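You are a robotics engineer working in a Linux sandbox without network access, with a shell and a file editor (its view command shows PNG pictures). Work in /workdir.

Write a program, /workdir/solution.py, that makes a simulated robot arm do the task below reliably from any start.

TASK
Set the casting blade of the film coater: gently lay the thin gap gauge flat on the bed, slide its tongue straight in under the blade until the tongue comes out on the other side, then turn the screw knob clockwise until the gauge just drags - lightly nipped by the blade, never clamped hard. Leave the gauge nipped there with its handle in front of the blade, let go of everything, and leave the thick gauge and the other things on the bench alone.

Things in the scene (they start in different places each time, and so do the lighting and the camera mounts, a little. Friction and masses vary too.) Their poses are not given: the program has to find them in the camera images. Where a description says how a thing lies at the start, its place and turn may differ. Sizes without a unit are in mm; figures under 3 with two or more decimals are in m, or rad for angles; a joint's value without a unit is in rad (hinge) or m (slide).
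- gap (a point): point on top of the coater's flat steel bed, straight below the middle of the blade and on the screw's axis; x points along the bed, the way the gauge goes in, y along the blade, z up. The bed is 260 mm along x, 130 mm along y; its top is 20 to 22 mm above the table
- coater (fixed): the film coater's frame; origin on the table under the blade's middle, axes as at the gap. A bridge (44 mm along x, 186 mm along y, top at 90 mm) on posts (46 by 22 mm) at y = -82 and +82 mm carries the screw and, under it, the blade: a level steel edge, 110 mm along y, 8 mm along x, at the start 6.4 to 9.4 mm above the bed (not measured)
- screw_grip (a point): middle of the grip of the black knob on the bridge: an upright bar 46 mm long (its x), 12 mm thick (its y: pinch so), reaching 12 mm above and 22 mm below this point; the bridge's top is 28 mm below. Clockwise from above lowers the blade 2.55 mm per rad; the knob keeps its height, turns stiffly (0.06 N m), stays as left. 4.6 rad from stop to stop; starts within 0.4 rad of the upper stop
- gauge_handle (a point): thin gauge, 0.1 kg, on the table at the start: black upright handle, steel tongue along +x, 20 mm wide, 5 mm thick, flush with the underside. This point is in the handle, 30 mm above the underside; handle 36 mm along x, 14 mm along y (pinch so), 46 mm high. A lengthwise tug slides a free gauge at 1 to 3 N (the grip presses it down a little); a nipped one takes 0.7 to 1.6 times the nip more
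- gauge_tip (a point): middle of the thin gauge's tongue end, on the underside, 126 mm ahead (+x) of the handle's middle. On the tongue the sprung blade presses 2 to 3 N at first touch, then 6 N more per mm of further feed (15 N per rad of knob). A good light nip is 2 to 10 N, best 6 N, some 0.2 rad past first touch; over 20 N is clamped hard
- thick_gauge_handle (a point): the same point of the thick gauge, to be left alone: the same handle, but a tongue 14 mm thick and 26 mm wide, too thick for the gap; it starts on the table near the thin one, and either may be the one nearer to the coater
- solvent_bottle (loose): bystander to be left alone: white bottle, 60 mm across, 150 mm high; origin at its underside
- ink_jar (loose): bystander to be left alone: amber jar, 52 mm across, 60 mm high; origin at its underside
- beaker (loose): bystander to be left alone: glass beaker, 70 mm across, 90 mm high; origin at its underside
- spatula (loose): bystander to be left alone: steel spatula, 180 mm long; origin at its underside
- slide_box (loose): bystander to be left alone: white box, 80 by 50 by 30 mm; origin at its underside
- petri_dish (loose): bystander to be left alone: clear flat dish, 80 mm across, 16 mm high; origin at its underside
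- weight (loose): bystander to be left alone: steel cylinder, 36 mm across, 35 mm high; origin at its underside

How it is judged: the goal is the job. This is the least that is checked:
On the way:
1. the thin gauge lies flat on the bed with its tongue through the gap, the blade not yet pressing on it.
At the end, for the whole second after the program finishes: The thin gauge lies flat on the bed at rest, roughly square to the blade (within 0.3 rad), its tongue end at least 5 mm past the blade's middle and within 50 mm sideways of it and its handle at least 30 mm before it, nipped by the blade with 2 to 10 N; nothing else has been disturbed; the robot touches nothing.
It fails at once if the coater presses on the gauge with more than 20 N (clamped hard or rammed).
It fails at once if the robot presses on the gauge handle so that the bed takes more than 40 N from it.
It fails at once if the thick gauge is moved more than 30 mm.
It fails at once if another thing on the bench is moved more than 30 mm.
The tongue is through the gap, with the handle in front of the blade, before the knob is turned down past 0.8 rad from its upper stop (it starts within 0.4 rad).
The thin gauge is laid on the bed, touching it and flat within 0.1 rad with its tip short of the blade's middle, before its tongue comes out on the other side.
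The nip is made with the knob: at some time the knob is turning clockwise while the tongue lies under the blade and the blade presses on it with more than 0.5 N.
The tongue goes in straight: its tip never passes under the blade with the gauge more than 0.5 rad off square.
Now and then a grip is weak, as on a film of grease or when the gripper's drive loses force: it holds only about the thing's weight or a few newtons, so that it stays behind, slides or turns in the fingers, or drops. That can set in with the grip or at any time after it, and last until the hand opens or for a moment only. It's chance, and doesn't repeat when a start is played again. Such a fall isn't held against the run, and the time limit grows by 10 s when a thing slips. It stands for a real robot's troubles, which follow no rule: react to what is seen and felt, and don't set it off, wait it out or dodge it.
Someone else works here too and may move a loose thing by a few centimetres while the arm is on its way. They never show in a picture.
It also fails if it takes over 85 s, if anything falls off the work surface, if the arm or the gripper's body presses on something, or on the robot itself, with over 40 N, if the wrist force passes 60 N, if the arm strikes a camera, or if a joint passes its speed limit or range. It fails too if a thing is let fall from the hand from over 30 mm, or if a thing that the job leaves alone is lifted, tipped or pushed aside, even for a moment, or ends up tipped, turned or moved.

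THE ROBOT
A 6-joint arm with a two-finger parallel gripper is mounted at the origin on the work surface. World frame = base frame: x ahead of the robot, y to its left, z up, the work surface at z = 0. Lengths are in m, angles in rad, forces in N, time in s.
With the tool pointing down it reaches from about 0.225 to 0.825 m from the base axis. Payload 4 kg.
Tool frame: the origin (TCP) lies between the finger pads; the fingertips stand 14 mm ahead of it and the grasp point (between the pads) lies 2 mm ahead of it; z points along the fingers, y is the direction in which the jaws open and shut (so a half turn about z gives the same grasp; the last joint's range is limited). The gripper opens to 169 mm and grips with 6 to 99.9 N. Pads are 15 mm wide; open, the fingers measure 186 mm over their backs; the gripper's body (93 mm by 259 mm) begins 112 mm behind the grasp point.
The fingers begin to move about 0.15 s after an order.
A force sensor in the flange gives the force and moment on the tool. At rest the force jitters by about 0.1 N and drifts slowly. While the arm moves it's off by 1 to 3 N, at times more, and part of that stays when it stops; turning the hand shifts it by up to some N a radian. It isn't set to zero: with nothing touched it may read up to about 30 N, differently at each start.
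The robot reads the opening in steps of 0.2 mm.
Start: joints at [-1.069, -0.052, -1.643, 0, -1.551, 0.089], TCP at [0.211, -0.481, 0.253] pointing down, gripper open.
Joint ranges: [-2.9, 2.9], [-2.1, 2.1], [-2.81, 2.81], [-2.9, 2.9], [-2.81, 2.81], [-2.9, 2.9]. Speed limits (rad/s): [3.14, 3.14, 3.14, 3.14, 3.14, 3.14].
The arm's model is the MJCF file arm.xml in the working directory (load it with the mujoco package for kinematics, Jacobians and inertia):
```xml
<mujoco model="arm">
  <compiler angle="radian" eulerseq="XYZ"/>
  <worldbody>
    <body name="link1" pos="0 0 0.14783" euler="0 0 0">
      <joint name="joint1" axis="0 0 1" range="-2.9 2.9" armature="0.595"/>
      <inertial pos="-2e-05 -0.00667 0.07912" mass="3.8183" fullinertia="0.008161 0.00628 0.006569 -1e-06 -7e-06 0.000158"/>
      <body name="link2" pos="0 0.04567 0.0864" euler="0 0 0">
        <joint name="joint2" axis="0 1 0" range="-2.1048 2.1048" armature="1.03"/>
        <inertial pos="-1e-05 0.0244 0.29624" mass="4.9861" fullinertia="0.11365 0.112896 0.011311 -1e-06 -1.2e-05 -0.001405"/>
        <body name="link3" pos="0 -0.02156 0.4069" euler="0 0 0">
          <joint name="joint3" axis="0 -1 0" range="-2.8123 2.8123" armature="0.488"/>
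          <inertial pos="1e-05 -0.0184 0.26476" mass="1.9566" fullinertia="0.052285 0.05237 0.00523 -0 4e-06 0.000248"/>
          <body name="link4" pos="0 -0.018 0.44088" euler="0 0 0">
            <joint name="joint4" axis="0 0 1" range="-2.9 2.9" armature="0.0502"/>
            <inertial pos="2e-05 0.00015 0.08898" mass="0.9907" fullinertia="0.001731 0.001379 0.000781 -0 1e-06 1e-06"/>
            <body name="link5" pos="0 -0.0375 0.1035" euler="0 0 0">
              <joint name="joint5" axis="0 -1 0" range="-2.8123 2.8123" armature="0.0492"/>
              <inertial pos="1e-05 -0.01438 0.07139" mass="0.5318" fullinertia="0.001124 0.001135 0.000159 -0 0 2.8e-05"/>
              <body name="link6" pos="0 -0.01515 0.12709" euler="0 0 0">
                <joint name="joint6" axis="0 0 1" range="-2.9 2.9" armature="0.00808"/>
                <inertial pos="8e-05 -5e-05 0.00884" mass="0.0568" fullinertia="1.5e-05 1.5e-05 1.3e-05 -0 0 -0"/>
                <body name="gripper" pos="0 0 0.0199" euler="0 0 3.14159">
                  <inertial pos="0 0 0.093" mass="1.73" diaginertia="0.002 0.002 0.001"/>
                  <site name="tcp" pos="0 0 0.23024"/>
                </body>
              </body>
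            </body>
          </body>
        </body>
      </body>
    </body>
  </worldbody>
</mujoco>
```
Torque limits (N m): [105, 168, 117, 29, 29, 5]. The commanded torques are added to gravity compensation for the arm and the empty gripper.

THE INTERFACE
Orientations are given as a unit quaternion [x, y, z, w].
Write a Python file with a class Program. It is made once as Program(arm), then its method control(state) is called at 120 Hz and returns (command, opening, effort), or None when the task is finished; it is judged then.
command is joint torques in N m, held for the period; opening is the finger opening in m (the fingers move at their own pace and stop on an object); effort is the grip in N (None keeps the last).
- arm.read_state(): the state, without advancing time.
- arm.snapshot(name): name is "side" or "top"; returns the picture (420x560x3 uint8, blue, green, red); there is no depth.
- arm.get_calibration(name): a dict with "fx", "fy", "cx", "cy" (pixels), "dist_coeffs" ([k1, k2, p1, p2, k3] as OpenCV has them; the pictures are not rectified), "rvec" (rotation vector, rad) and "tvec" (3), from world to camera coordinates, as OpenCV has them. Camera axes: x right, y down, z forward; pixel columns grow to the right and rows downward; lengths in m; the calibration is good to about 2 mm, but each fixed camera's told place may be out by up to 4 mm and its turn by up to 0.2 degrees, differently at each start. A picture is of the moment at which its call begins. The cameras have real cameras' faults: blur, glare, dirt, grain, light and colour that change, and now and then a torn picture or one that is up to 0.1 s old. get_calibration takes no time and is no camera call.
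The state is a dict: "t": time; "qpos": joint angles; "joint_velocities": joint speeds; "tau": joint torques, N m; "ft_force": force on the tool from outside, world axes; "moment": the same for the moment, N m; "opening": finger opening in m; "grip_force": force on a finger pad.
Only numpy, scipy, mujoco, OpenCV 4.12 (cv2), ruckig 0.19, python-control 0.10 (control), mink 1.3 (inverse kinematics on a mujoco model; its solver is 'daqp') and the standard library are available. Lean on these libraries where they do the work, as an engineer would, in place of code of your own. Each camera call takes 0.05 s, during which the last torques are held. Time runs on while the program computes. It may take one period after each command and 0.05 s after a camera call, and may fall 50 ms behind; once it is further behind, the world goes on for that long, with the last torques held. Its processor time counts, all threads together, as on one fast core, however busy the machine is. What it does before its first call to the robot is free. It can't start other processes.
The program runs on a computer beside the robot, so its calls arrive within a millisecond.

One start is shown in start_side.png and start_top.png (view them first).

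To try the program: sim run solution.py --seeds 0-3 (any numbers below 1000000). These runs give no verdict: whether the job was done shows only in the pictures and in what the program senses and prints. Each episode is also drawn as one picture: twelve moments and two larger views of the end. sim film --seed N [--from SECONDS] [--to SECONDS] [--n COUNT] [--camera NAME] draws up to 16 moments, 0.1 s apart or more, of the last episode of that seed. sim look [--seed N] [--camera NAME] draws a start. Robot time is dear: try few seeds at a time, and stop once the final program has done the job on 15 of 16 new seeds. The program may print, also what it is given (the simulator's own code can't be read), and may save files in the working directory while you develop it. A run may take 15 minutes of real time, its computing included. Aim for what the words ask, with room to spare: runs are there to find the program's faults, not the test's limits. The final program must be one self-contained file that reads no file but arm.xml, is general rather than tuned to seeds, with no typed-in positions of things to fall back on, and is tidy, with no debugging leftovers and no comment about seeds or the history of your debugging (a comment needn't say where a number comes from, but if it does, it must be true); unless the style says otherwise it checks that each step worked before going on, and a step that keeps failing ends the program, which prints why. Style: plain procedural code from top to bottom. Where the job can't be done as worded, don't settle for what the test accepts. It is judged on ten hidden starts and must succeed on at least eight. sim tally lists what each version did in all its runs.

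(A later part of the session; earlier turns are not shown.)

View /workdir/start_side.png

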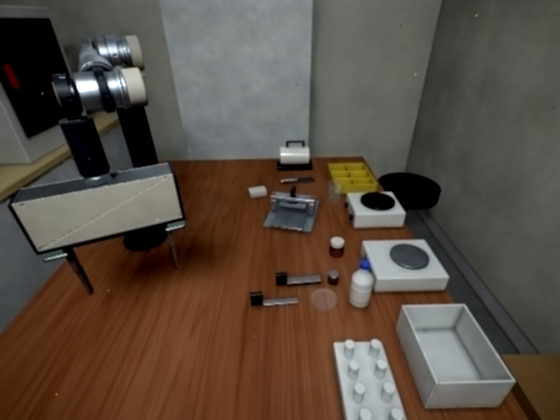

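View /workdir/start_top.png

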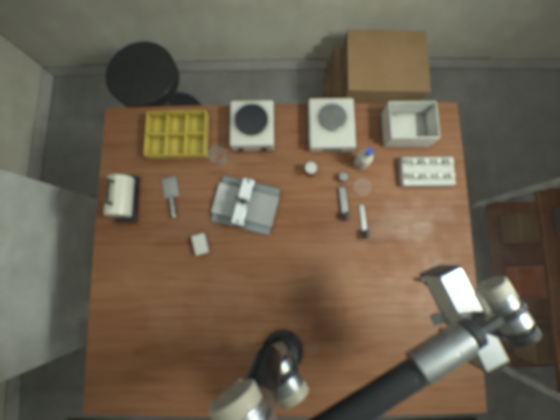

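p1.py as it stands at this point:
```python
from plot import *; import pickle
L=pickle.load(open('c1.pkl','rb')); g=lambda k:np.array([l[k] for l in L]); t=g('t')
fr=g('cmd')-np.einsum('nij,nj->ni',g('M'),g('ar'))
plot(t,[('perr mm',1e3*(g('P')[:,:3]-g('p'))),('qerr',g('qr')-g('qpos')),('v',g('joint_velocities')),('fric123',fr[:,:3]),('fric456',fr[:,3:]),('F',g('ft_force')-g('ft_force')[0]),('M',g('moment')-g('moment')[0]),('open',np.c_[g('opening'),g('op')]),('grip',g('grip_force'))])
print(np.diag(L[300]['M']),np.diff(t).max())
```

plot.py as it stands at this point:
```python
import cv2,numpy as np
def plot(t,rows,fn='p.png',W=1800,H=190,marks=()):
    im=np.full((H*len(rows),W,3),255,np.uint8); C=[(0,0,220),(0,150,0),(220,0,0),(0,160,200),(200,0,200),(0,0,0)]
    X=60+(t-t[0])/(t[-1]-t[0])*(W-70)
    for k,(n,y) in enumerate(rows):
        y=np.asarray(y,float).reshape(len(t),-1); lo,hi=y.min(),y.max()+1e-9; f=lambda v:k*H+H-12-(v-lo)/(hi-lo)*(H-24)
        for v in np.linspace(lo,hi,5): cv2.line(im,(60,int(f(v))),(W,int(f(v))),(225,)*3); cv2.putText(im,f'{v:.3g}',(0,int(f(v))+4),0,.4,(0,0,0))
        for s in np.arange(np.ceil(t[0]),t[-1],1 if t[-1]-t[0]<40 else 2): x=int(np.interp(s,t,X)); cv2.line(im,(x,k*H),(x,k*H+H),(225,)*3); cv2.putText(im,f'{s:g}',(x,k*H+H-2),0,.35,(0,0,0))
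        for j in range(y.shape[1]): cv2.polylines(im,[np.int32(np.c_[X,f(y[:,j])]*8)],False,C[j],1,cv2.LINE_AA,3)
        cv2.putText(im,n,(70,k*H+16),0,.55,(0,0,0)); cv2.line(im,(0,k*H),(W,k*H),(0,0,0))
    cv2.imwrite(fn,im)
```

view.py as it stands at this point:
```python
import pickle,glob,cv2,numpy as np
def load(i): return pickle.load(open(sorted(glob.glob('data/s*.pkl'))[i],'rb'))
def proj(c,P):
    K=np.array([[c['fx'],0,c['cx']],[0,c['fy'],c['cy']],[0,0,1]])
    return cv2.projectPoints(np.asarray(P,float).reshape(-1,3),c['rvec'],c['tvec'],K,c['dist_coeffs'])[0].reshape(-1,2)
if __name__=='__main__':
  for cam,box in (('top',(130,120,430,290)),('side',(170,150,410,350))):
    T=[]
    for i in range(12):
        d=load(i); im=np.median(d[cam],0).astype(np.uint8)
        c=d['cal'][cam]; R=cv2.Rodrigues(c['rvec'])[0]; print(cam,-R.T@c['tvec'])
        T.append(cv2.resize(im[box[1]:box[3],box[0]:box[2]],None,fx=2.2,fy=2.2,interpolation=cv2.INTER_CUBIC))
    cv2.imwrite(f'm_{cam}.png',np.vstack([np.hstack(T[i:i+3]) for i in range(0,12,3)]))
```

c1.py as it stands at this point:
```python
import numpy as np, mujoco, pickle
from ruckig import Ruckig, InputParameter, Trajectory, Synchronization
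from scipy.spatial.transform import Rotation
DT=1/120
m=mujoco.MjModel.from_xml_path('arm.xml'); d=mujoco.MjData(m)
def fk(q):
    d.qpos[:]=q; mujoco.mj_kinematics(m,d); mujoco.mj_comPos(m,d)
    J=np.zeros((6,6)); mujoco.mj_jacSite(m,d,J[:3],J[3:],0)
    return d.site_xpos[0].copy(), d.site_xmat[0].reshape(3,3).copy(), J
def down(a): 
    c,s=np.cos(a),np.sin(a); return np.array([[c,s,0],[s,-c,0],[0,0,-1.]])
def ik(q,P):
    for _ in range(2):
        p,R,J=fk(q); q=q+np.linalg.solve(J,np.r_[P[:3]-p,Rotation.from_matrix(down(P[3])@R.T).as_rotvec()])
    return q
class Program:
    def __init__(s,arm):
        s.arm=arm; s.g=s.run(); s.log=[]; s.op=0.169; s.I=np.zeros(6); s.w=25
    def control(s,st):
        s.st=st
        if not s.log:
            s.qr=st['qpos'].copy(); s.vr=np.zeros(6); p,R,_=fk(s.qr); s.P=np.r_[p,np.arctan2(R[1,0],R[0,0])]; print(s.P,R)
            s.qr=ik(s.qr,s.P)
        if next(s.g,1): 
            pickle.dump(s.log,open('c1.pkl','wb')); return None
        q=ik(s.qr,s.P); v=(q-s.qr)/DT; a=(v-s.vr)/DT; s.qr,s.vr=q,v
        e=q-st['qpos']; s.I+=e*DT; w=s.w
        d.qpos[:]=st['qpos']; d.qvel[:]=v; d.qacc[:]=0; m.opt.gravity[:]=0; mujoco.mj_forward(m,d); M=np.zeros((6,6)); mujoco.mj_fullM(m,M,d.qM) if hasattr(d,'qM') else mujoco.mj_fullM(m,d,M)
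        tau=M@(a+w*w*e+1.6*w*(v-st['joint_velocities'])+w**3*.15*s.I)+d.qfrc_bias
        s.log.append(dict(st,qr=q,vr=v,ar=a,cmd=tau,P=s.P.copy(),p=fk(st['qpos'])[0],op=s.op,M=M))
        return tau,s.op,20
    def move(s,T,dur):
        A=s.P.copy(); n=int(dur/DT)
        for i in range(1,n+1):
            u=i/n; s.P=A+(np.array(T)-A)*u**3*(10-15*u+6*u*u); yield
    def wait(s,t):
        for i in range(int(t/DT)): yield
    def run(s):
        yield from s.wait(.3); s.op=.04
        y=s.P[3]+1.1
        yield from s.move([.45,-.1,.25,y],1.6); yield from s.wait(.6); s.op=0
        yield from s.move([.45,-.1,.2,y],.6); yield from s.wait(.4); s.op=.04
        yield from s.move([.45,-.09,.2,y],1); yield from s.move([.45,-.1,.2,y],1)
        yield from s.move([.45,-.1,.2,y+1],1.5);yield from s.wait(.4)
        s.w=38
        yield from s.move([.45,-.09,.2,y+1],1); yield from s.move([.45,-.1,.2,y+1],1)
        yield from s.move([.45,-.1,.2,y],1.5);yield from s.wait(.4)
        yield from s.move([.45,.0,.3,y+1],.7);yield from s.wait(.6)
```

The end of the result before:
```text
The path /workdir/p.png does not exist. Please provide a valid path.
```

```bash
cd /workdir; sed -i "s/mujoco.mj_fullM(m,M,d.qM) if hasattr(d,'qM') else //" c1.py; sim run c1.py --seeds 0; python p1.py
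```

View /workdir/p.png

```text
seed 0: ran (13.9 s)
  peaks (forces smoothed over 0.04 s; joint_speed as a share of its limit): {'wrist_N': 13.92, 'joint_speed': 0.71}
  printed:
    [ 0.21144286 -0.48010625  0.24985546 -1.1583453 ] [[ 0.4008535  -0.91614087  0.00154299]
     [-0.91613531 -0.40084341  0.00454432]
     [-0.00354474 -0.0032352  -0.99998848]]
seed 0 drawn, picture: /workdir/pics/film_14_0.png
1 run
[1.46757115 2.94131052 1.75488715 0.1638965  0.15574952 0.009093  ] 0.00840000000000174
```

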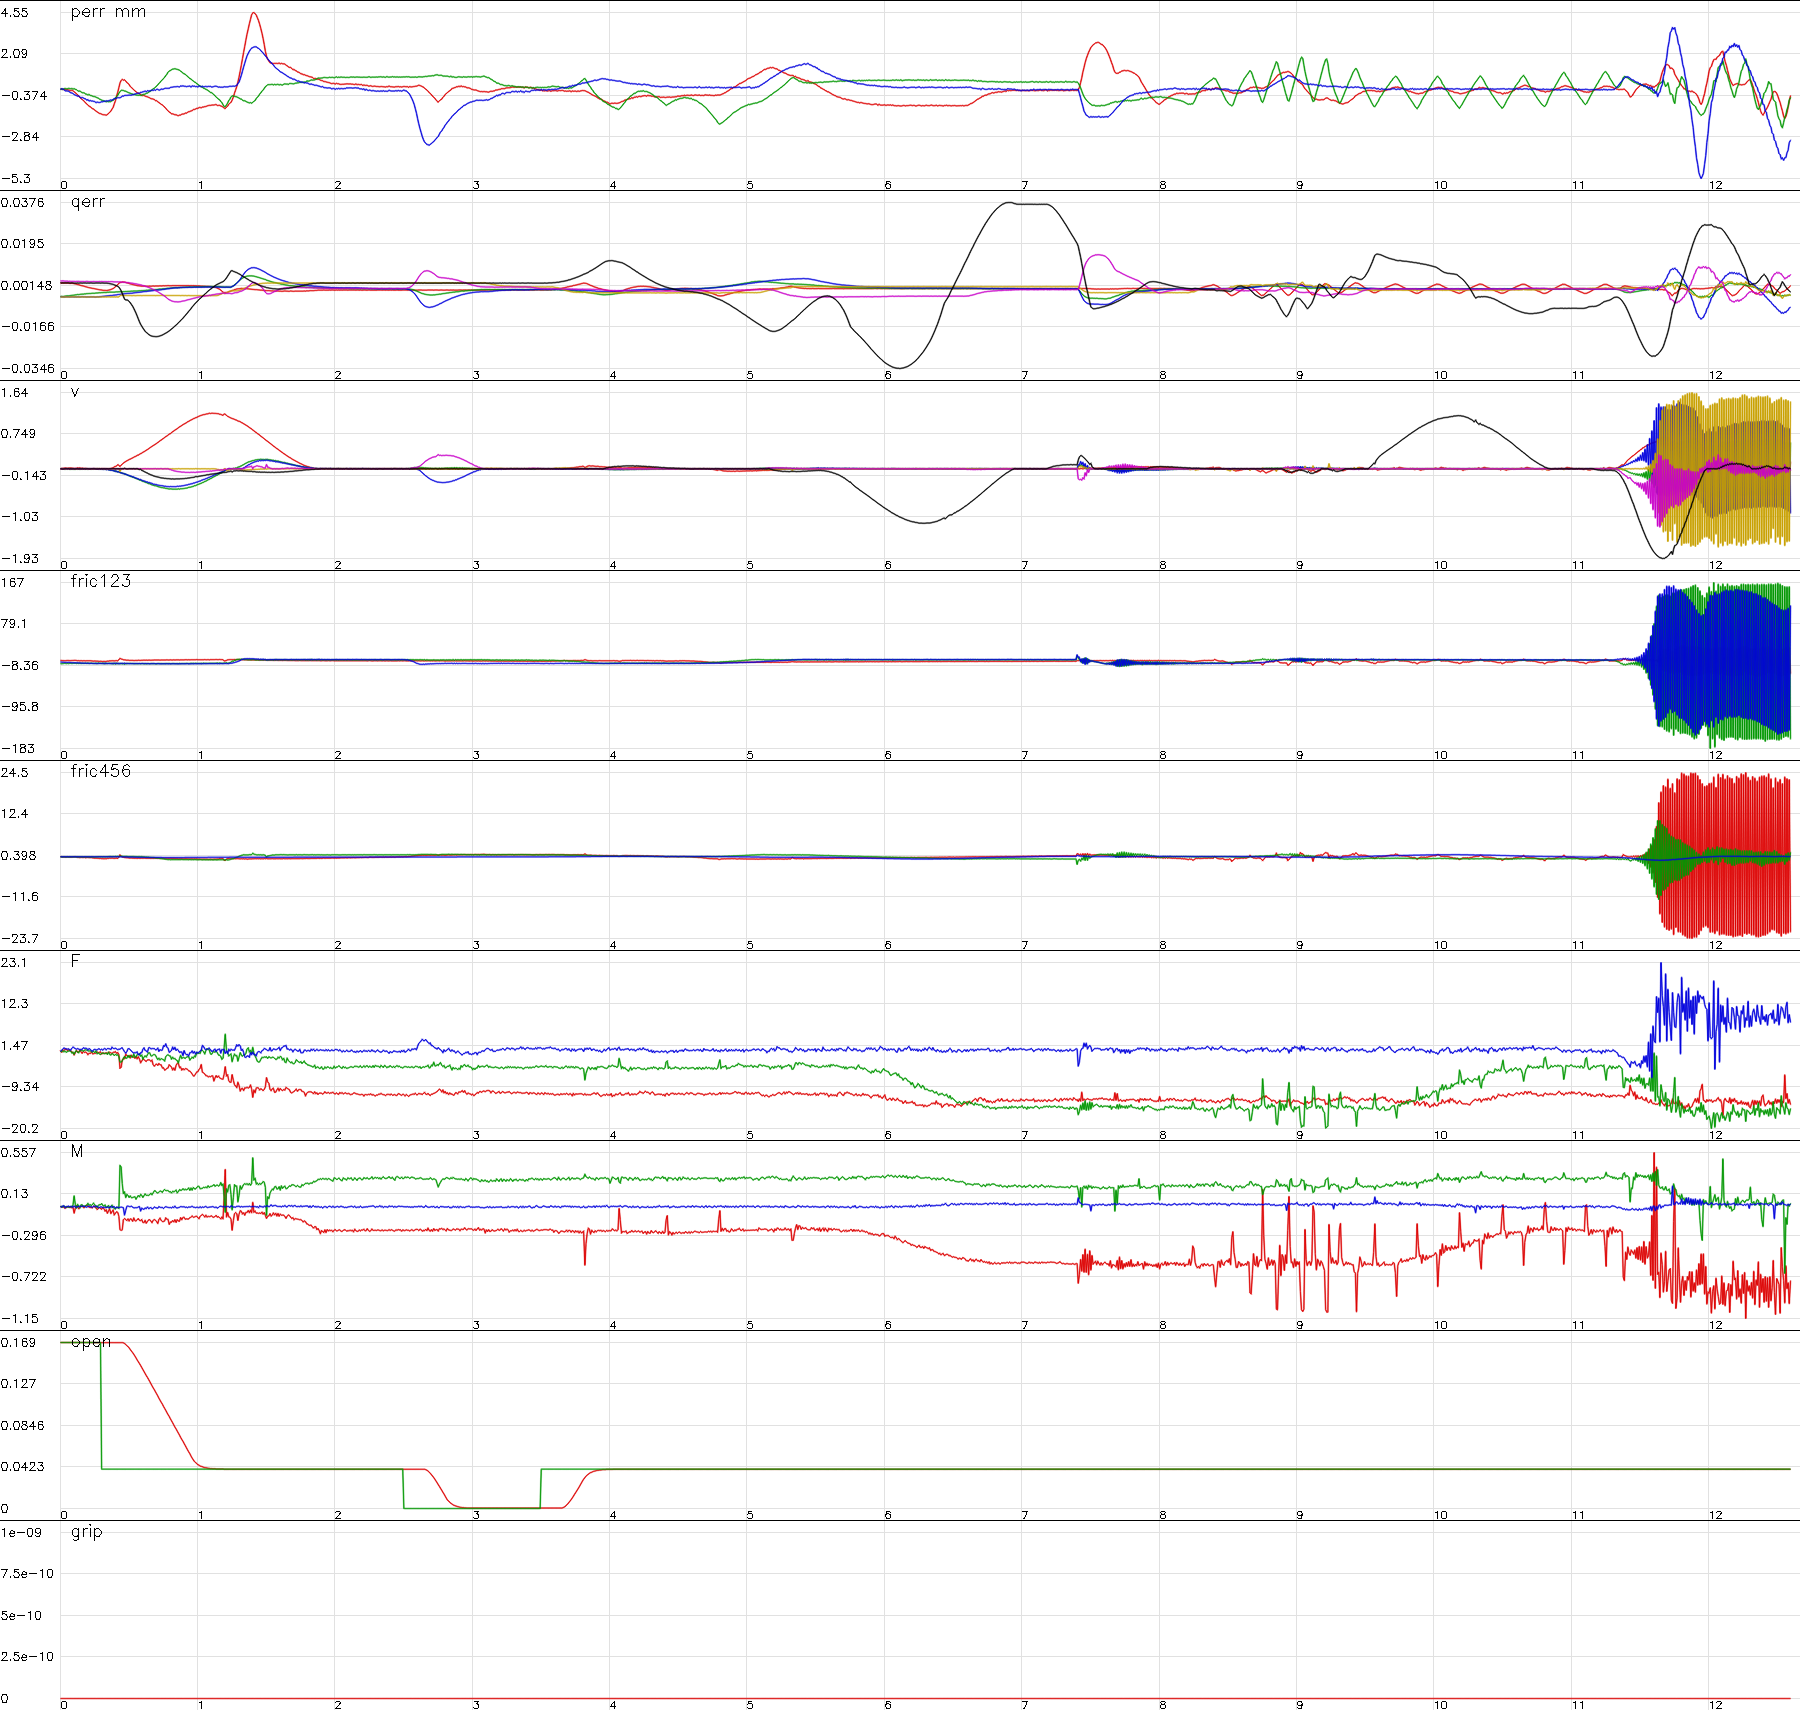

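```bash
cd /workdir; cat > p1.py <<'E'
from plot import *; import pickle,sys
from c1 import fk
np.set_printoptions(precision=3,suppress=True,linewidth=220)
L=[l for l in pickle.load(open('c1.pkl','rb')) if l['t']<float(sys.argv[1])]; g=lambda k:np.array([l[k] for l in L]); t=g('t')
fr=g('cmd')-np.einsum('nij,nj->ni',g('M'),g('ar')); v=g('joint_velocities')
R=np.array([fk(q)[1] for q in g('qpos')]); F=np.einsum('nji,nj->ni',R,g('ft_force')); Mo=np.einsum('nji,nj->ni',R,g('moment'))
plot(t,[('perr mm',1e3*(g('P')[:,:3]-g('p'))),('qerr',g('qr')-g('qpos')),('v',v.clip(-.1,.1)),('fric123',fr[:,:3]),('fric456',fr[:,3:]),('F',F-F[:20].mean(0)),('M',Mo-Mo[:20].mean(0)),('Mz',Mo[:,2])])
for j in range(6):
    k=abs(v[:,j])>.01; print(j,k.sum(),np.linalg.lstsq(np.c_[np.sign(v[k,j]),v[k,j],np.ones(k.sum())],fr[k,j],rcond=None)[0])
E
python p1.py 7.35
```

View /workdir/p.png

```text
0 331 [1.792 1.63  0.06 ]
1 272 [ 3.565  1.568 -0.178]
2 263 [ 4.199  1.369 -0.038]
3 69 [  0.773 -12.435   0.009]
4 192 [ 0.657  0.504 -0.102]
5 449 [0.091 0.459 0.002]
```

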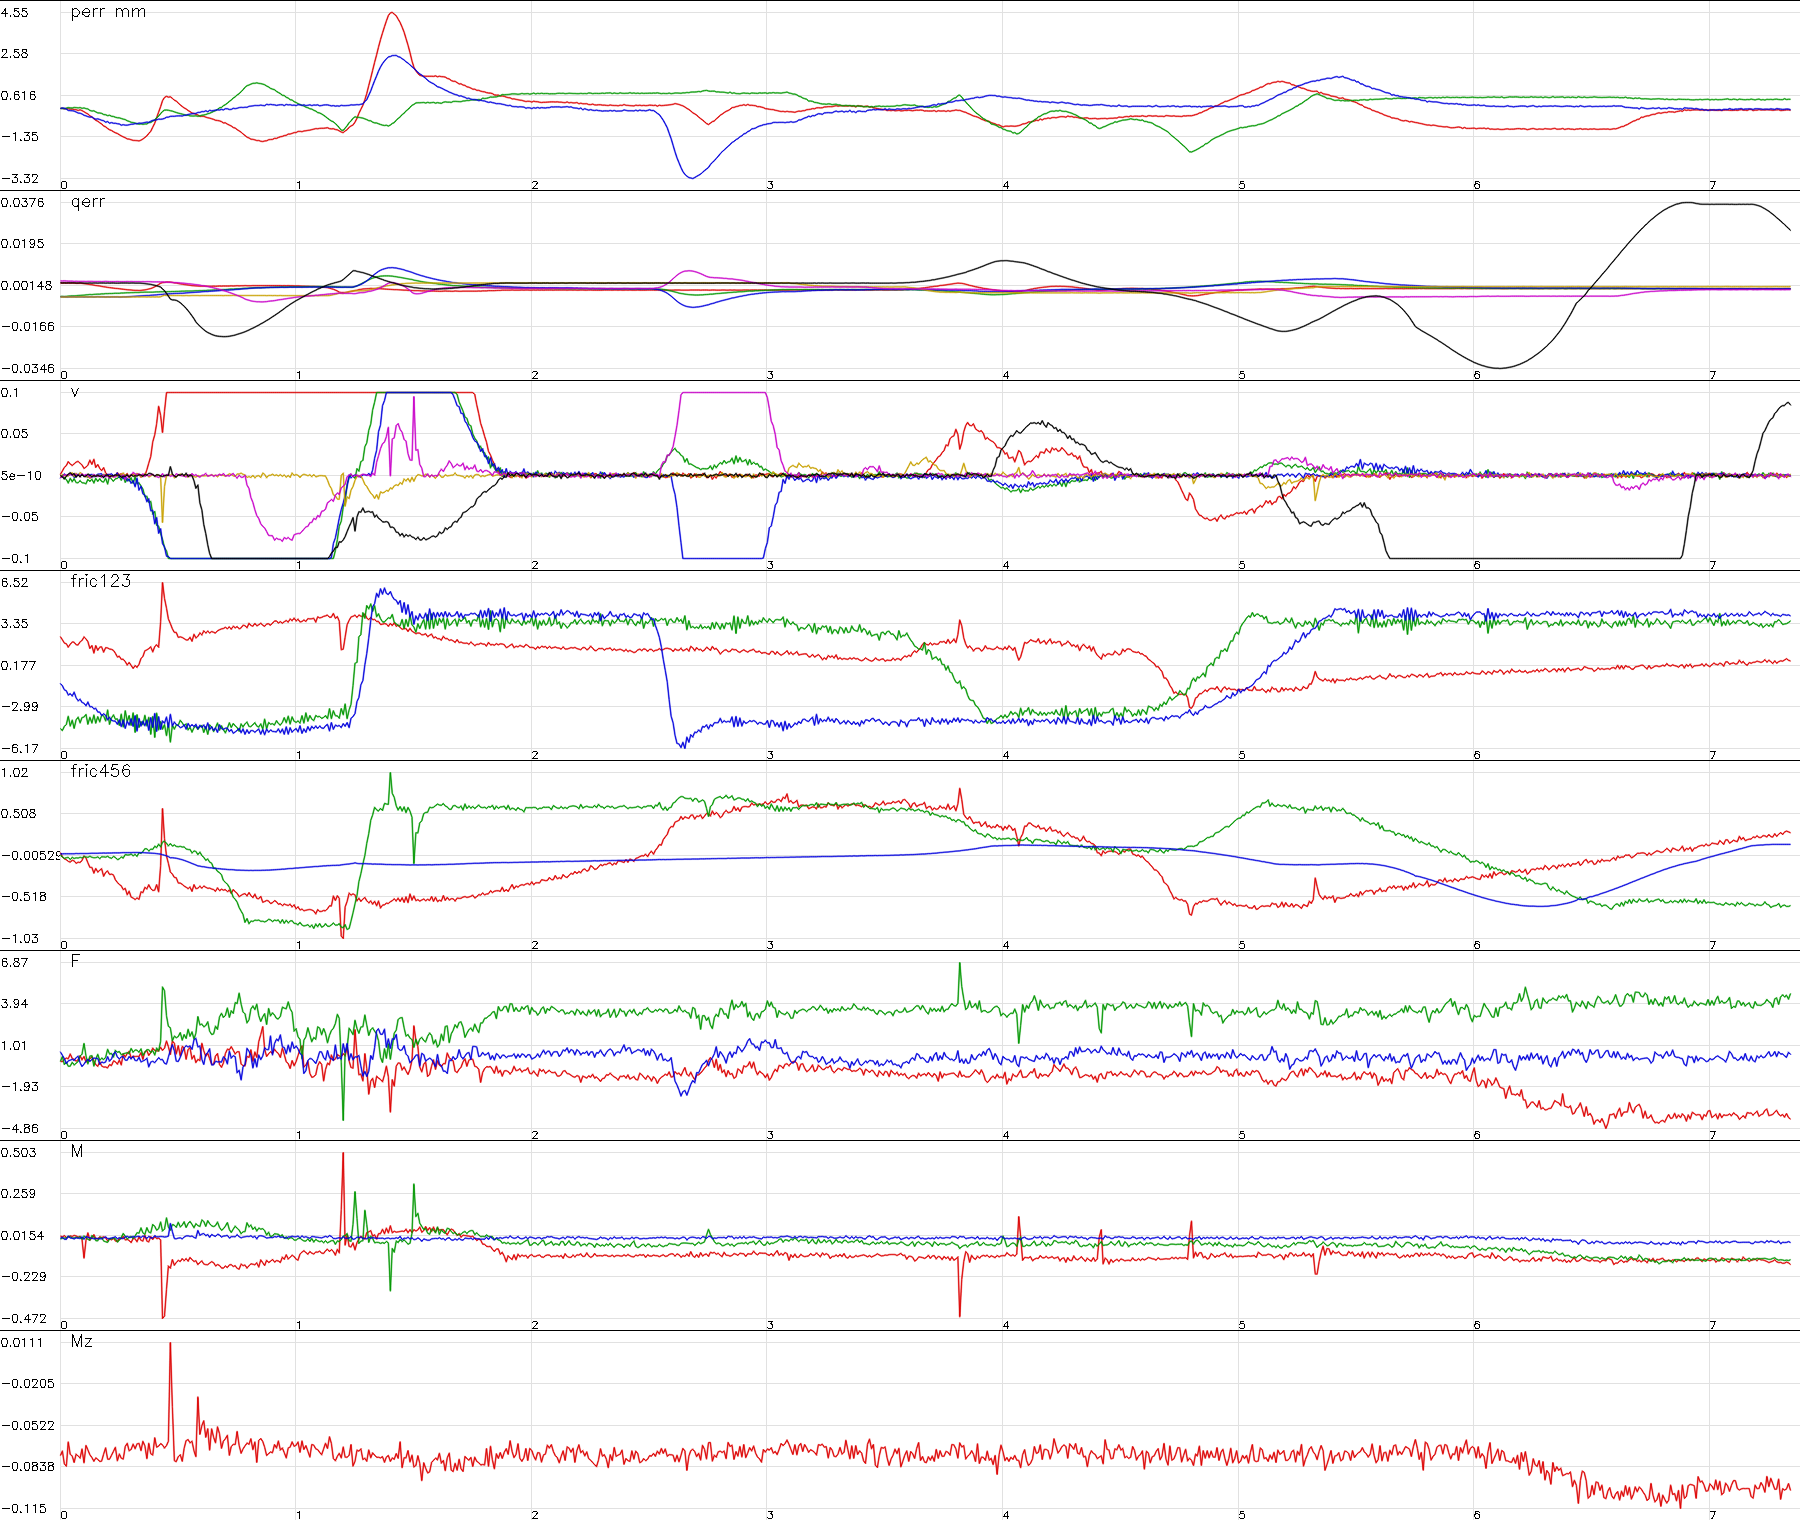

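```bash
cd /workdir; cat > solution.py <<'E'
"""Set the film coater's blade on the thin gap gauge.

Find the coater and the gauges in the pictures, lay the thin gauge on the bed,
slide it under the blade, then alternately turn the knob and tug the gauge until
its drag shows a light nip.

The job is the generator do_job(); each bare `yield` is one control period.
A pose is [x, y, z, yaw] of the grasp point, with the hand pointing down.
"""
from collections import deque
from types import SimpleNamespace

import cv2
import mujoco
import numpy as np
from ruckig import (ControlInterface, InputParameter, OutputParameter, Result, Ruckig,
                    Synchronization)
from scipy.ndimage import map_coordinates, maximum_filter
from scipy.optimize import approx_fprime, least_squares
from scipy.spatial.transform import Rotation

cv2.setNumThreads(1)


class Failure(Exception):
    """A step could not be done; the message says why."""


def rot_z(angle):
    c, s = np.cos(angle), np.sin(angle)
    return np.array([[c, -s, 0], [s, c, 0], [0, 0, 1]])


def to_world(frame, x, y, z, yaw=0.0):
    """Pose of a point given in a frame [x, y, yaw] that stands on the table."""
    return np.r_[rot_z(frame[2]) @ [x, y, z] + [frame[0], frame[1], 0], frame[2] + yaw]


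def to_local(frame, point):
    return rot_z(-frame[2])[:2, :2] @ (point[:2] - frame[:2])


# ---------------------------------------------------------------- the things

def box(x0, x1, y0, y1, z0, z1):
    """Corners in m of a box given in mm."""
    return np.array([[x, y, z] for x in (x0, x1) for y in (y0, y1) for z in (z0, z1)]) / 1000


def place(boxes, x, y, yaw, z=0.0):
    return [b @ rot_z(yaw).T + [x, y, z] for b in boxes]


FACES = np.array([[0, 1, 3, 2], [4, 6, 7, 5], [0, 4, 5, 1], [2, 3, 7, 6], [0, 2, 6, 4], [1, 5, 7, 3]])
TONGUE = box(18, 126, -10, 10, 0, 5)
HANDLE = box(-18, 18, -7, 7, 0, 46)
KNOB = box(-23, 23, -6, 6, 96, 130)
BRIDGE = box(-22, 22, -93, 93, 74, 90)
FRAME = [box(-126, 126, -100, 100, 0, 11), box(-130, 130, -65, 65, 11, 21),    # base, bed
         box(-10, 10, -57, 57, 30, 62),                                        # blade holder
         box(-23, 23, -93, -71, 11, 74), box(-23, 23, 71, 93, 11, 74), BRIDGE]

BED_Z = 0.021
GAUGE_LENGTH = 0.126        # handle's middle to tip
HANDLE_WIDTH = 0.014
KNOB_WIDTH = 0.012
KNOB_Z = 0.118


# -------------------------------------------------------------------- vision

BLUR = {"top": 1.5, "side": 1.2}            # pixels
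COLOUR_WEIGHT = {"top": 1.0, "side": 0.3}
CELL = 0.004                                # plan views are grids over the table
GRID_X, GRID_Y = np.meshgrid(np.arange(0.1, 0.9, CELL), np.arange(-0.7, 0.7, CELL), indexing="ij")
IN_REACH = (np.hypot(GRID_X, GRID_Y) > 0.225) & (np.hypot(GRID_X, GRID_Y) < 0.8)


def project(view, points):
    p = points @ view.rotation.T + view.cal["tvec"]
    xy = p[..., :2] / p[..., 2:]
    r2 = (xy ** 2).sum(-1, keepdims=True)
    k1, k2, _, _, k3 = view.cal["dist_coeffs"]
    xy = xy * (1 + r2 * (k1 + r2 * (k2 + r2 * k3)))
    return xy * [view.cal["fx"], view.cal["fy"]] + [view.cal["cx"], view.cal["cy"]]


def sample(view, image, x, y, z):
    pixels = project(view, np.dstack(np.broadcast_arrays(x, y, z))).astype(np.float32)
    return cv2.remap(image, pixels, None, cv2.INTER_LINEAR, borderMode=cv2.BORDER_REPLICATE)


def make_view(name, cal, frames):
    """Merge three frames into brightness and redness, both about 1 on the wooden table."""
    view = SimpleNamespace(name=name, cal=cal, rotation=cv2.Rodrigues(np.array(cal["rvec"], float))[0])
    levels = [sum(cv2.mean(f)) for f in frames]
    a, b, c = (f.astype(np.float32) * float(np.median(levels) / v) for f, v in zip(frames, levels))
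    blue, green, red = cv2.split(np.maximum(np.minimum(a, b), np.minimum(np.maximum(a, b), c)))
    channels = [blue + green + red + 10, (red - blue) / (red + blue + 20)]
    view.light, view.red = (
        c / np.median(sample(view, c, GRID_X[::6, ::6], GRID_Y[::6, ::6], 0.0)[IN_REACH[::6, ::6]])
        for c in channels)
    return view


def steel_plan(top):
    """Plan view that is 0 on wood and 1 on grey things."""
    return np.clip(1 - sample(top, top.red, GRID_X, GRID_Y, 0.01), -0.2, 1)


def dark_plan(side, z):
    """Plan view that is near 1 where something black may stand at height z."""
    light = cv2.GaussianBlur(side.light, (0, 0), 1.0)
    around = cv2.medianBlur(np.clip(light * 80, 1, 255).astype(np.uint8), 31) / np.float32(80)
    return sample(side, np.clip(1 - light / around, 0, 1), GRID_X, GRID_Y, z)


def frames_at(cells, yaws):
    x, y = GRID_X[cells], GRID_Y[cells]
    return np.c_[np.repeat(x, len(yaws)), np.repeat(y, len(yaws)), np.tile(yaws, len(x))]


def plan_mean(plan, frames, points):
    """For each frame, the mean of a plan view over points given in mm in that frame."""
    c, s = np.cos(frames[:, 2:]), np.sin(frames[:, 2:])
    u, v = np.array(points).T / 1000
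    rows = (frames[:, :1] + c * u - s * v - GRID_X[0, 0]) / CELL
    columns = (frames[:, 1:2] + s * u + c * v - GRID_Y[0, 0]) / CELL
    return map_coordinates(plan, [rows, columns], order=1, mode="nearest").mean(1)


def draw(view, boxes, pixels, by_face):
    """Blurred cover of the pixels by each box, or each visible face; later boxes hide earlier ones."""
    layers = []
    for corners in boxes:
        quads = project(view, corners)[FACES]
        edges = np.roll(quads, -1, 1) - quads
        visible = (quads[..., 0] * edges[..., 1] - quads[..., 1] * edges[..., 0]).sum(1) < -0.1
        quads, edges = quads[visible], edges[visible]
        normals = edges[..., ::-1] * [1, -1] / np.linalg.norm(edges, axis=-1, keepdims=True)
        lines = np.dstack([normals, -(normals * quads).sum(-1)]) * (0.85 / BLUR[view.name])
        inside = np.tanh(lines.astype(np.float32) @ pixels)
        cover = np.maximum(inside[:, 0] + inside[:, 2], 0) * np.maximum(inside[:, 1] + inside[:, 3], 0) / 4
        whole = np.minimum(cover.sum(0, keepdims=True), 1)
        layers = [layer * (1 - whole) for layer in layers] + [cover if by_face else whole]
    return np.concatenate(layers)


def fit(view, model, guess, steps, by_face=False):
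    """Refine the parameters of model(parameters) -> boxes so that the boxes explain the picture.

    The colours of the boxes and of a sloping background are solved for at every step.
    Returns the parameters and the last box's brightness as a share of the background's.
    """
    mask = np.zeros(view.light.shape, np.uint8)
    for corners in model(guess):
        hull = cv2.convexHull(np.round(project(view, corners)).astype(np.int32))
        cv2.fillConvexPoly(mask, hull, 1)
        cv2.polylines(mask, [hull], True, 1, 8)
    v, u = np.nonzero(mask)
    pixels = np.array([u, v, np.ones_like(u)], np.float32)
    slopes = np.array([u - u.mean(), v - v.mean(), np.full(len(u), 30)], np.float32) / 30
    seen = np.c_[view.light[v, u], COLOUR_WEIGHT[view.name] * view.red[v, u]]

    def explain(change):
        layers = draw(view, model(guess + change * steps), pixels, by_face)
        basis = np.vstack([layers, slopes * (1 - layers.sum(0))])
        colours = np.linalg.solve(basis @ basis.T + 0.01 * np.eye(len(basis)), basis @ seen)
        return (seen - basis.T @ colours).ravel(), colours[-4, 0] / colours[-1, 0]

    def misfit(change):
        return explain(change)[0]

    best = least_squares(misfit, np.zeros(len(guess)), lambda change: approx_fprime(change, misfit, 0.03),
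                         loss="soft_l1", f_scale=0.1, ftol=1e-3, max_nfev=12).x
    return guess + best * steps, explain(best)[1]


def blend_views(from_top, from_side):
    """The side camera looks along y, so it counts for less in y."""
    return from_top[:2] + [0.5, 0.3] * (from_side[:2] - from_top[:2])


def find_coater(top, side, front):
    """The coater's frame, its x pointing away from the point `front`, and the knob's yaw in it."""
    steel = steel_plan(top)
    fill = cv2.blur(steel, (45, 45)) * IN_REACH
    cells = (fill > 0.92 * maximum_filter(fill, 21)) & (fill > 0.6 * fill.max())
    cells[::2] = cells[:, ::2] = False
    frames = frames_at(cells, np.arange(0, np.pi, 0.08))
    along = (-0.8, -0.35, 0.35, 0.8)
    outline = np.array([(e, a) for e in (-1, 1) for a in along] + [(a, e) for e in (-1, 1) for a in along])
    score = plan_mean(steel, frames, outline * [118, 88]) - plan_mean(steel, frames, outline * [144, 114])
    if score.max() < 0.4:
        raise Failure("no coater in the top picture")
    guess = frames[score.argmax()]
    if to_local(guess, front)[0] > 0:
        guess[2] -= np.pi

    steps = np.array([0.005, 0.005, 0.05])
    fits, knob_yaws = [], []
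    for view in (top, side):
        frame, _ = fit(view, lambda p: place(FRAME + [KNOB], *p), guess, steps, by_face=True)
        knob, _ = fit(view, lambda p: place([BRIDGE], *frame) + place([KNOB], *p),
                      frame - [0, 0, 0.2], np.array([0.003, 0.003, 0.2]), by_face=True)
        fits.append(frame)
        knob_yaws.append(knob[2] - frame[2])
    if np.any(abs(fits[0] - fits[1]) > [0.02, 0.03, 0.15]):
        raise Failure("the cameras disagree about the coater")
    return SimpleNamespace(frame=np.r_[blend_views(*fits), (fits[0][2] + fits[1][2]) / 2],
                           side_frame=fits[1], knob_yaw=np.mean(knob_yaws))


def fit_handle(side, frame, z=0.0):
    """Where the side camera sees the handle that is near `frame`, or None if it is not there."""
    xy, shade = fit(side, lambda p: place([TONGUE, HANDLE], *p, frame[2], z), frame[:2], np.array([0.004, 0.004]))
    return np.r_[xy, frame[2]] if shade < 0.5 else None


def tongue_width(top, frame):
    """Width of a tongue in the top picture, blur included."""
    across, along = np.mgrid[-30:31, 45:115] / 1000
    c, s = np.cos(frame[2]), np.sin(frame[2])
    strip = sample(top, top.red, frame[0] + c * along - s * across, frame[1] + s * along + c * across, 0.005)
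    profile = np.median(strip, 1)
    profile = np.linspace(profile[:3].mean(), profile[-3:].mean(), len(profile)) - profile
    return profile.sum() / profile.max() / 1000


def find_gauges(top, side):
    """The gauges that stand on the table (a black handle at the end of a steel strip), thinnest first."""
    steel, dark = steel_plan(top), dark_plan(side, 0.025)
    frames = frames_at((dark > 0.35) & IN_REACH & (cv2.blur(steel, (21, 21)) < 0.6), np.arange(-np.pi, np.pi, 0.08))
    left, middle, right = (plan_mean(steel, frames, [(u, v) for u in range(30, 121, 15)]) for v in (26, 0, -26))
    score = (middle - np.maximum(left, right)) * plan_mean(dark, frames, [(-8, 0), (0, 0), (8, 0)])
    gauges = []
    for _ in range(4):
        if len(gauges) == 2 or score.max(initial=0) < 0.15:
            break
        guess = frames[score.argmax()]
        score[np.hypot(*(frames[:, :2] - guess[:2]).T) < 0.035] = 0
        frame, shade = fit(top, lambda p: place([TONGUE, HANDLE], *p), guess, np.array([0.005, 0.005, 0.05]))
        side_frame = fit_handle(side, frame)
        if side_frame is not None and np.all(abs(side_frame - frame) < 0.022):
            gauges.append(SimpleNamespace(frame=np.r_[blend_views(frame, side_frame), frame[2]],
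                                          side_frame=side_frame, width=tongue_width(top, frame)))
    return sorted(gauges, key=lambda gauge: gauge.width)


# --------------------------------------------------------------- arm control

DT = 1 / 120
KP = np.array([2200, 3800, 2400, 450, 450, 30])
KD = np.array([60, 100, 55, 5.5, 5.5, 0.6])
KI = 4 * KP
DRY_FRICTION = np.array([1.6, 3.1, 3.6, 0.5, 0.55, 0.09])
VISCOUS_FRICTION = np.array([1.5, 1.5, 1.4, 0.45, 0.45, 0.45])
GRASP_AHEAD = 0.002         # grasp point ahead of the TCP
POINTING_DOWN = np.diag([1.0, -1.0, -1.0])

robot = SimpleNamespace()


def kinematics(q):
    """Position, rotation and Jacobian of the TCP."""
    model, data = robot.model, robot.data
    data.qpos[:] = q
    mujoco.mj_kinematics(model, data)
    mujoco.mj_comPos(model, data)
    jacobian = np.zeros((6, 6))
    mujoco.mj_jacSite(model, data, jacobian[:3], jacobian[3:], model.site("tcp").id)
    return data.site("tcp").xpos.copy(), data.site("tcp").xmat.reshape(3, 3).copy(), jacobian


def joints_for(pose, q):
    """Newton steps from the nearby joint angles q."""
    for _ in range(2):
        position, rotation, jacobian = kinematics(q)
        turn = Rotation.from_matrix(rot_z(pose[3]) @ POINTING_DOWN @ rotation.T).as_rotvec()
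        q = q + np.linalg.solve(jacobian, np.r_[pose[:3] + [0, 0, GRASP_AHEAD] - position, turn])
    return q


def sense(state):
    position, robot.rotation, _ = kinematics(state["qpos"])
    robot.state = state
    robot.pose = np.r_[position - [0, 0, GRASP_AHEAD], np.arctan2(robot.rotation[1, 0], robot.rotation[0, 0])]
    robot.forces.append(robot.rotation.T @ state["ft_force"])      # the offset turns with the tool


def start_robot(arm):
    robot.arm = arm
    robot.model = mujoco.MjModel.from_xml_path("arm.xml")
    robot.model.opt.gravity[:] = 0
    robot.data = mujoco.MjData(robot.model)
    robot.forces = deque(maxlen=18)
    robot.force_zero = np.zeros(3)
    robot.planner, robot.plan, robot.step = Ruckig(4, DT), InputParameter(4), OutputParameter(4)
    robot.plan.synchronization = Synchronization.Phase
    sense(arm.read_state())
    robot.plan.current_position = robot.pose
    robot.q_wanted = joints_for(robot.pose, np.array(robot.state["qpos"]))
    robot.v_wanted, robot.integral = np.zeros(6), np.zeros(6)
    robot.opening, robot.effort, robot.resting = robot.state["opening"], None, False


def torques():
    """Inverse dynamics and friction fed forward, with a joint PID around them."""
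    if robot.resting:
        robot.integral[:] = 0
        return np.zeros(6)
    q = joints_for(wanted(), robot.q_wanted)
    v = (q - robot.q_wanted) / DT
    robot.data.qvel[:], robot.data.qacc[:] = v, np.clip((v - robot.v_wanted) / DT, -15, 15)
    robot.q_wanted, robot.v_wanted = q, v
    dynamics = np.zeros(6)
    mujoco.mj_comVel(robot.model, robot.data)
    mujoco.mj_rne(robot.model, robot.data, 1, dynamics)
    dynamics += robot.model.dof_armature * robot.data.qacc
    error = q - robot.state["qpos"]
    robot.integral += KI * (error - np.clip(error, -1e-4, 1e-4)) * DT
    friction = DRY_FRICTION * np.tanh(v / 0.004) + VISCOUS_FRICTION * v
    return dynamics + friction + KP * error + KD * (v - robot.state["joint_velocities"]) + robot.integral


def wanted():
    return np.array(robot.plan.current_position)


def force():
    """Force on the tool since the last tare, in world axes."""
    return robot.rotation @ (np.median(list(robot.forces)[-5:], 0) - robot.force_zero)


def wait(seconds, comply=None):
    for _ in range(round(seconds / DT)):
        if comply:
            robot.plan.current_position = wanted() + np.r_[comply(), 0] * DT
        yield


def tare():
    yield from wait(0.2)
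    robot.force_zero = np.median(robot.forces, 0)


def move(target, speed=0.5, spin=2.2, near=0.0, stop_if=None, comply=None):
    """Move to a pose; False if stop_if() ended the move early.

    With `near`, return that far before the target, so that the next move rounds the corner.
    comply() is a velocity that shifts the whole move.
    """
    plan = robot.plan
    plan.control_interface = ControlInterface.Position
    plan.target_position = target
    plan.max_velocity = [speed, speed, speed, spin]
    plan.max_acceleration, plan.max_jerk = [1.5, 1.5, 1.5, 9], [15, 15, 15, 80]
    stopped = False
    while True:
        result = robot.planner.update(plan, robot.step)
        robot.step.pass_to_input(plan)
        if comply:
            shift = np.r_[comply(), 0] * DT
            plan.current_position = wanted() + shift
            plan.target_position = plan.target_position + shift
        yield
        remaining = np.linalg.norm((plan.target_position - wanted()) * [1, 1, 1, 0.03])
        if result != Result.Working or (remaining < near and not stopped):
            return not stopped
        if stop_if and not stopped and stop_if():
            stopped = True
            plan.control_interface = ControlInterface.Velocity


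def at_height(pose, z):
    return np.r_[pose[:2], z, pose[3]]


def look(*names):
    """Views from the named cameras. The arm is left resting on its brakes of friction for the computing."""
    yield from wait(0.05)
    robot.resting = True
    frames = {name: [] for name in names}
    for _ in range(3):
        for name in names:
            yield
            frames[name].append(robot.arm.snapshot(name))
    views = [make_view(name, robot.arm.get_calibration(name), frames[name]) for name in names]
    robot.resting = False
    return views


def close_hand(width, effort, comply=None):
    """Close the fingers; True if they hold something of the given width."""
    robot.opening, robot.effort = 0.0, effort
    yield from wait(0.3, comply)
    for _ in range(12):
        before = robot.state["opening"]
        yield from wait(0.1, comply)
        if abs(robot.state["opening"] - before) < 0.0003:
            break
    return holds(width)


def holds(width):
    return abs(robot.state["opening"] - width) < 0.002


def open_hand(opening):
    robot.opening = opening
    for _ in range(120):
        if robot.state["opening"] > opening - 0.008:
            return
        yield
    raise Failure("the hand does not open")
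E
cat > exp.py <<'E'
OPEN=0.042
def do_job():
    top,side=yield from look('top','side')
    g=find_gauges(top,side); print(g); c=find_coater(top,side,g[0].frame); print(c); g=g[0]; C=c.frame
    yield; print('t',robot.state['t'])
    robot.opening=OPEN
    P=to_world(g.frame,0,0,0.032)
    yield from move(at_height(P,0.11))
    side,=yield from look('side'); print('again',fit_handle(side,g.side_frame))
    yield from tare()
    yield from move(P,0.15,stop_if=lambda:force()[2]>8)
    print((yield from close_hand(HANDLE_WIDTH,40)),robot.state['opening'])
    yield from move(at_height(P,0.1),0.15)
    side,=yield from look('side')
    yield from move(to_world(C,-0.18,to_local(C,P)[1],0.1),0.25,1.6,near=0.02)
    yield from move(to_world(C,-0.158,0,0.1),0.25,near=0.005)
    yield from move(to_world(C,-0.158,0,0.059),0.15)
    yield from tare()
    yield from move(to_world(C,-0.158,0,0.045),0.01,stop_if=lambda:force()[2]>1.5)
    print('contact',robot.pose, to_world(C,-0.158,0,0.053))
    press=lambda:np.array([0,0,np.clip(0.001*(force()[2]-1.5),-.005,.005)])
    yield from wait(.3,press)
    ax=rot_z(C[2])[:,0]
    ok=yield from move(to_world(C,-0.088,0,wanted()[2]),0.025,comply=press,stop_if=lambda:force()@ax<-7)
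    print('in',ok,robot.state['t'])
    H=wanted()
    def tug():
        for s in (0.005,-0.010,0.005):
            yield from move(wanted()+np.r_[ax*s,0],0.015,comply=press,stop_if=lambda:abs(force()@ax)>14)
    def soft():
        f=force(); f=f-np.clip(f,-1.5,1.5); return np.r_[np.clip(0.002*f[:2],-.03,.03),0]
    yield from tug()
    K=to_world(C,0,0,KNOB_Z,c.knob_yaw)
    for turn in (0,0.9,0.25,0.25,0.25,0.25):
        yield from open_hand(OPEN)
        if turn:
            yield from move(at_height(H,0.155),near=0.02)
            yield from move(at_height(K,0.155),near=0.005)
            yield from move(K,0.15)
            side,=yield from look('side'); h=fit_handle(side,to_world(c.side_frame,-0.088,0,0)[[0,1,3]],BED_Z); print('handle',to_local(c.side_frame,h))
            yield from tare()
            ok=yield from close_hand(KNOB_WIDTH,25,soft); o=robot.state['opening']
            yield from move(wanted()-[0,0,0,turn],spin=1.2,comply=soft)
            yield from wait(.15,soft)
            K=wanted(); print('knob',ok,o,robot.state['opening'],to_local(C,K),K[3]-C[2],robot.state['t'])
            yield from open_hand(OPEN)
            yield from move(at_height(K,0.155),near=0.006)
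            yield from move(at_height(H,0.155),near=0.02)
            yield from move(H,0.25)
        yield from tare()
        yield from close_hand(HANDLE_WIDTH,30)
        yield from wait(.2,press)
        print('tug',robot.state['t']); n=len(LOG)
        yield from tug()
        if max(abs(l['F']@ax) for l in LOG[n:])>8: break
    yield from open_hand(OPEN)
    yield from move(at_height(H,0.155))
class Program:
    def __init__(s,arm): start_robot(arm); s.job=do_job()
    def control(s,state):
        sense(state)
        if next(s.job,True): return None
        return torques(),robot.opening,robot.effort
E
cat > devtail.py <<'E'

import pickle as _pk, traceback as _tb
LOG=[]; VIEWS=[]
_mv=make_view
def make_view(name,cal,frames):
    VIEWS.append((robot.state['t'],name,cal,frames,wanted())); return _mv(name,cal,frames)
_ctl=Program.control
def _save():
    key=int(abs(VIEWS[0][2]['tvec'][0])*1e6); print('log',key)
    _pk.dump((LOG,VIEWS),open(f'logs/{key}.pkl','wb'))
def _control(s,state):
    try: out=_ctl(s,state)
    except Exception: _tb.print_exc(); out=None
    LOG.append(dict(state,P=wanted(),p=robot.pose,F=force(),qr=robot.q_wanted,op=robot.opening))
    if out is None or state['t']>83.5: _save(); return None
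    return out
Program.control=_control
E
mkdir -p logs; cat solution.py exp.py devtail.py > dev.py
cat > t6.py <<'E'
from solution import *; from view import load
import time,glob
np.set_printoptions(precision=3,suppress=True,linewidth=220)
for i in range(12):
    d=load(i); t=time.process_time(); top,side=(make_view(n,d['cal'][n],d[n][:3]) for n in('top','side')); t1=time.process_time()-t
    g=find_gauges(top,side); c=find_coater(top,side,g[0].frame)
    print(i,c.frame,(c.side_frame-c.frame)*1e3,round(c.knob_yaw,2),*[(a.frame,((a.side_frame-a.frame)*1e3)[:2].round(),round(float(a.width*1e3),1)) for a in g],round(t1,2),round(time.process_time()-t,2))
E
OPENBLAS_NUM_THREADS=1 python t6.py | sed 's/array//g'
```

```text
0 [0.62  0.086 1.242] [-2.553 -5.484 -6.592] -0.09 (([ 0.424, -0.269,  0.543]), ([-2., -3.]), 27.5) (([ 0.518, -0.288,  0.307]), ([-2.,  4.]), 36.7) 0.06 1.04
1 [0.511 0.083 1.866] [ 1.58  -8.778 -1.934] -0.17 (([ 0.394, -0.295, -0.191]), ([ 3., -7.]), 26.1) (([ 0.509, -0.381, -0.405]), ([ 2., -0.]), 32.4) 0.03 0.75
2 [0.601 0.11  1.298] [-0.064 -4.456 -0.832] -0.21 (([ 0.487, -0.264, -0.013]), ([-0., -5.]), 29.5) (([ 0.482, -0.351,  0.04 ]), ([1., 2.]), 36.0) 0.04 0.65
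3 [0.577 0.014 1.629] [-1.619 -0.166  0.128] -0.3 (([ 0.489, -0.293, -0.207]), ([1., 1.]), 30.0) (([ 0.494, -0.237,  0.185]), ([-0.,  7.]), 36.4) 0.04 0.86
4 [ 0.617 -0.022  1.285] [ 0.866  4.234 -3.049] -0.17 (([ 0.364, -0.291,  0.02 ]), ([-0., -1.]), 25.1) (([ 0.48 , -0.375,  0.138]), ([-0., -5.]), 31.7) 0.04 0.84
5 [0.493 0.115 1.303] [ 0.608 -4.535 -4.283] -0.08 (([ 0.415, -0.346, -0.33 ]), ([2., 1.]), 28.8) (([ 0.527, -0.298,  0.096]), ([ 1., 10.]), 36.6) 0.04 0.62
6 [0.513 0.017 1.47 ] [  2.69    1.004 -16.455] -0.14 (([ 0.389, -0.326, -0.427]), ([-1.,  3.]), 26.8) (([ 0.519, -0.43 ,  0.025]), ([-1., -0.]), 36.0) 0.03 0.99
7 [0.539 0.14  1.75 ] [-6.022 -4.129 -5.187] 0.04 (([ 0.45 , -0.335, -0.453]), ([-3., -2.]), 30.8) (([ 0.488, -0.276, -0.123]), ([-4.,  3.]), 36.1) 0.03 0.77
8 [0.428 0.056 1.766] [-1.246  4.133  6.389] -0.12 (([ 0.387, -0.204, -0.11 ]), ([-1., -0.]), 29.6) (([ 0.325, -0.376, -0.284]), ([-1.,  7.]), 36.6) 0.04 0.75
9 [0.543 0.032 1.39 ] [-0.501  4.297 -4.719] -0.14 (([ 0.473, -0.233, -0.281]), ([-1., -1.]), 27.9) (([ 0.465, -0.358, -0.133]), ([-2.,  5.]), 37.2) 0.03 0.5
10 [ 0.512 -0.041  1.334] [ -1.209   4.243 -10.674] -0.06 (([ 0.452, -0.331, -0.029]), ([-1.,  1.]), 30.5) (([ 0.474, -0.234, -0.186]), ([-1.,  0.]), 36.4) 0.03 0.49
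11 [0.554 0.19  1.264] [ 0.403 -7.445 -5.934] -0.21 (([ 0.478, -0.382,  0.308]), ([3., 0.]), 29.0) (([ 0.481, -0.263, -0.048]), ([1., 5.]), 38.3) 0.03 0.47
```

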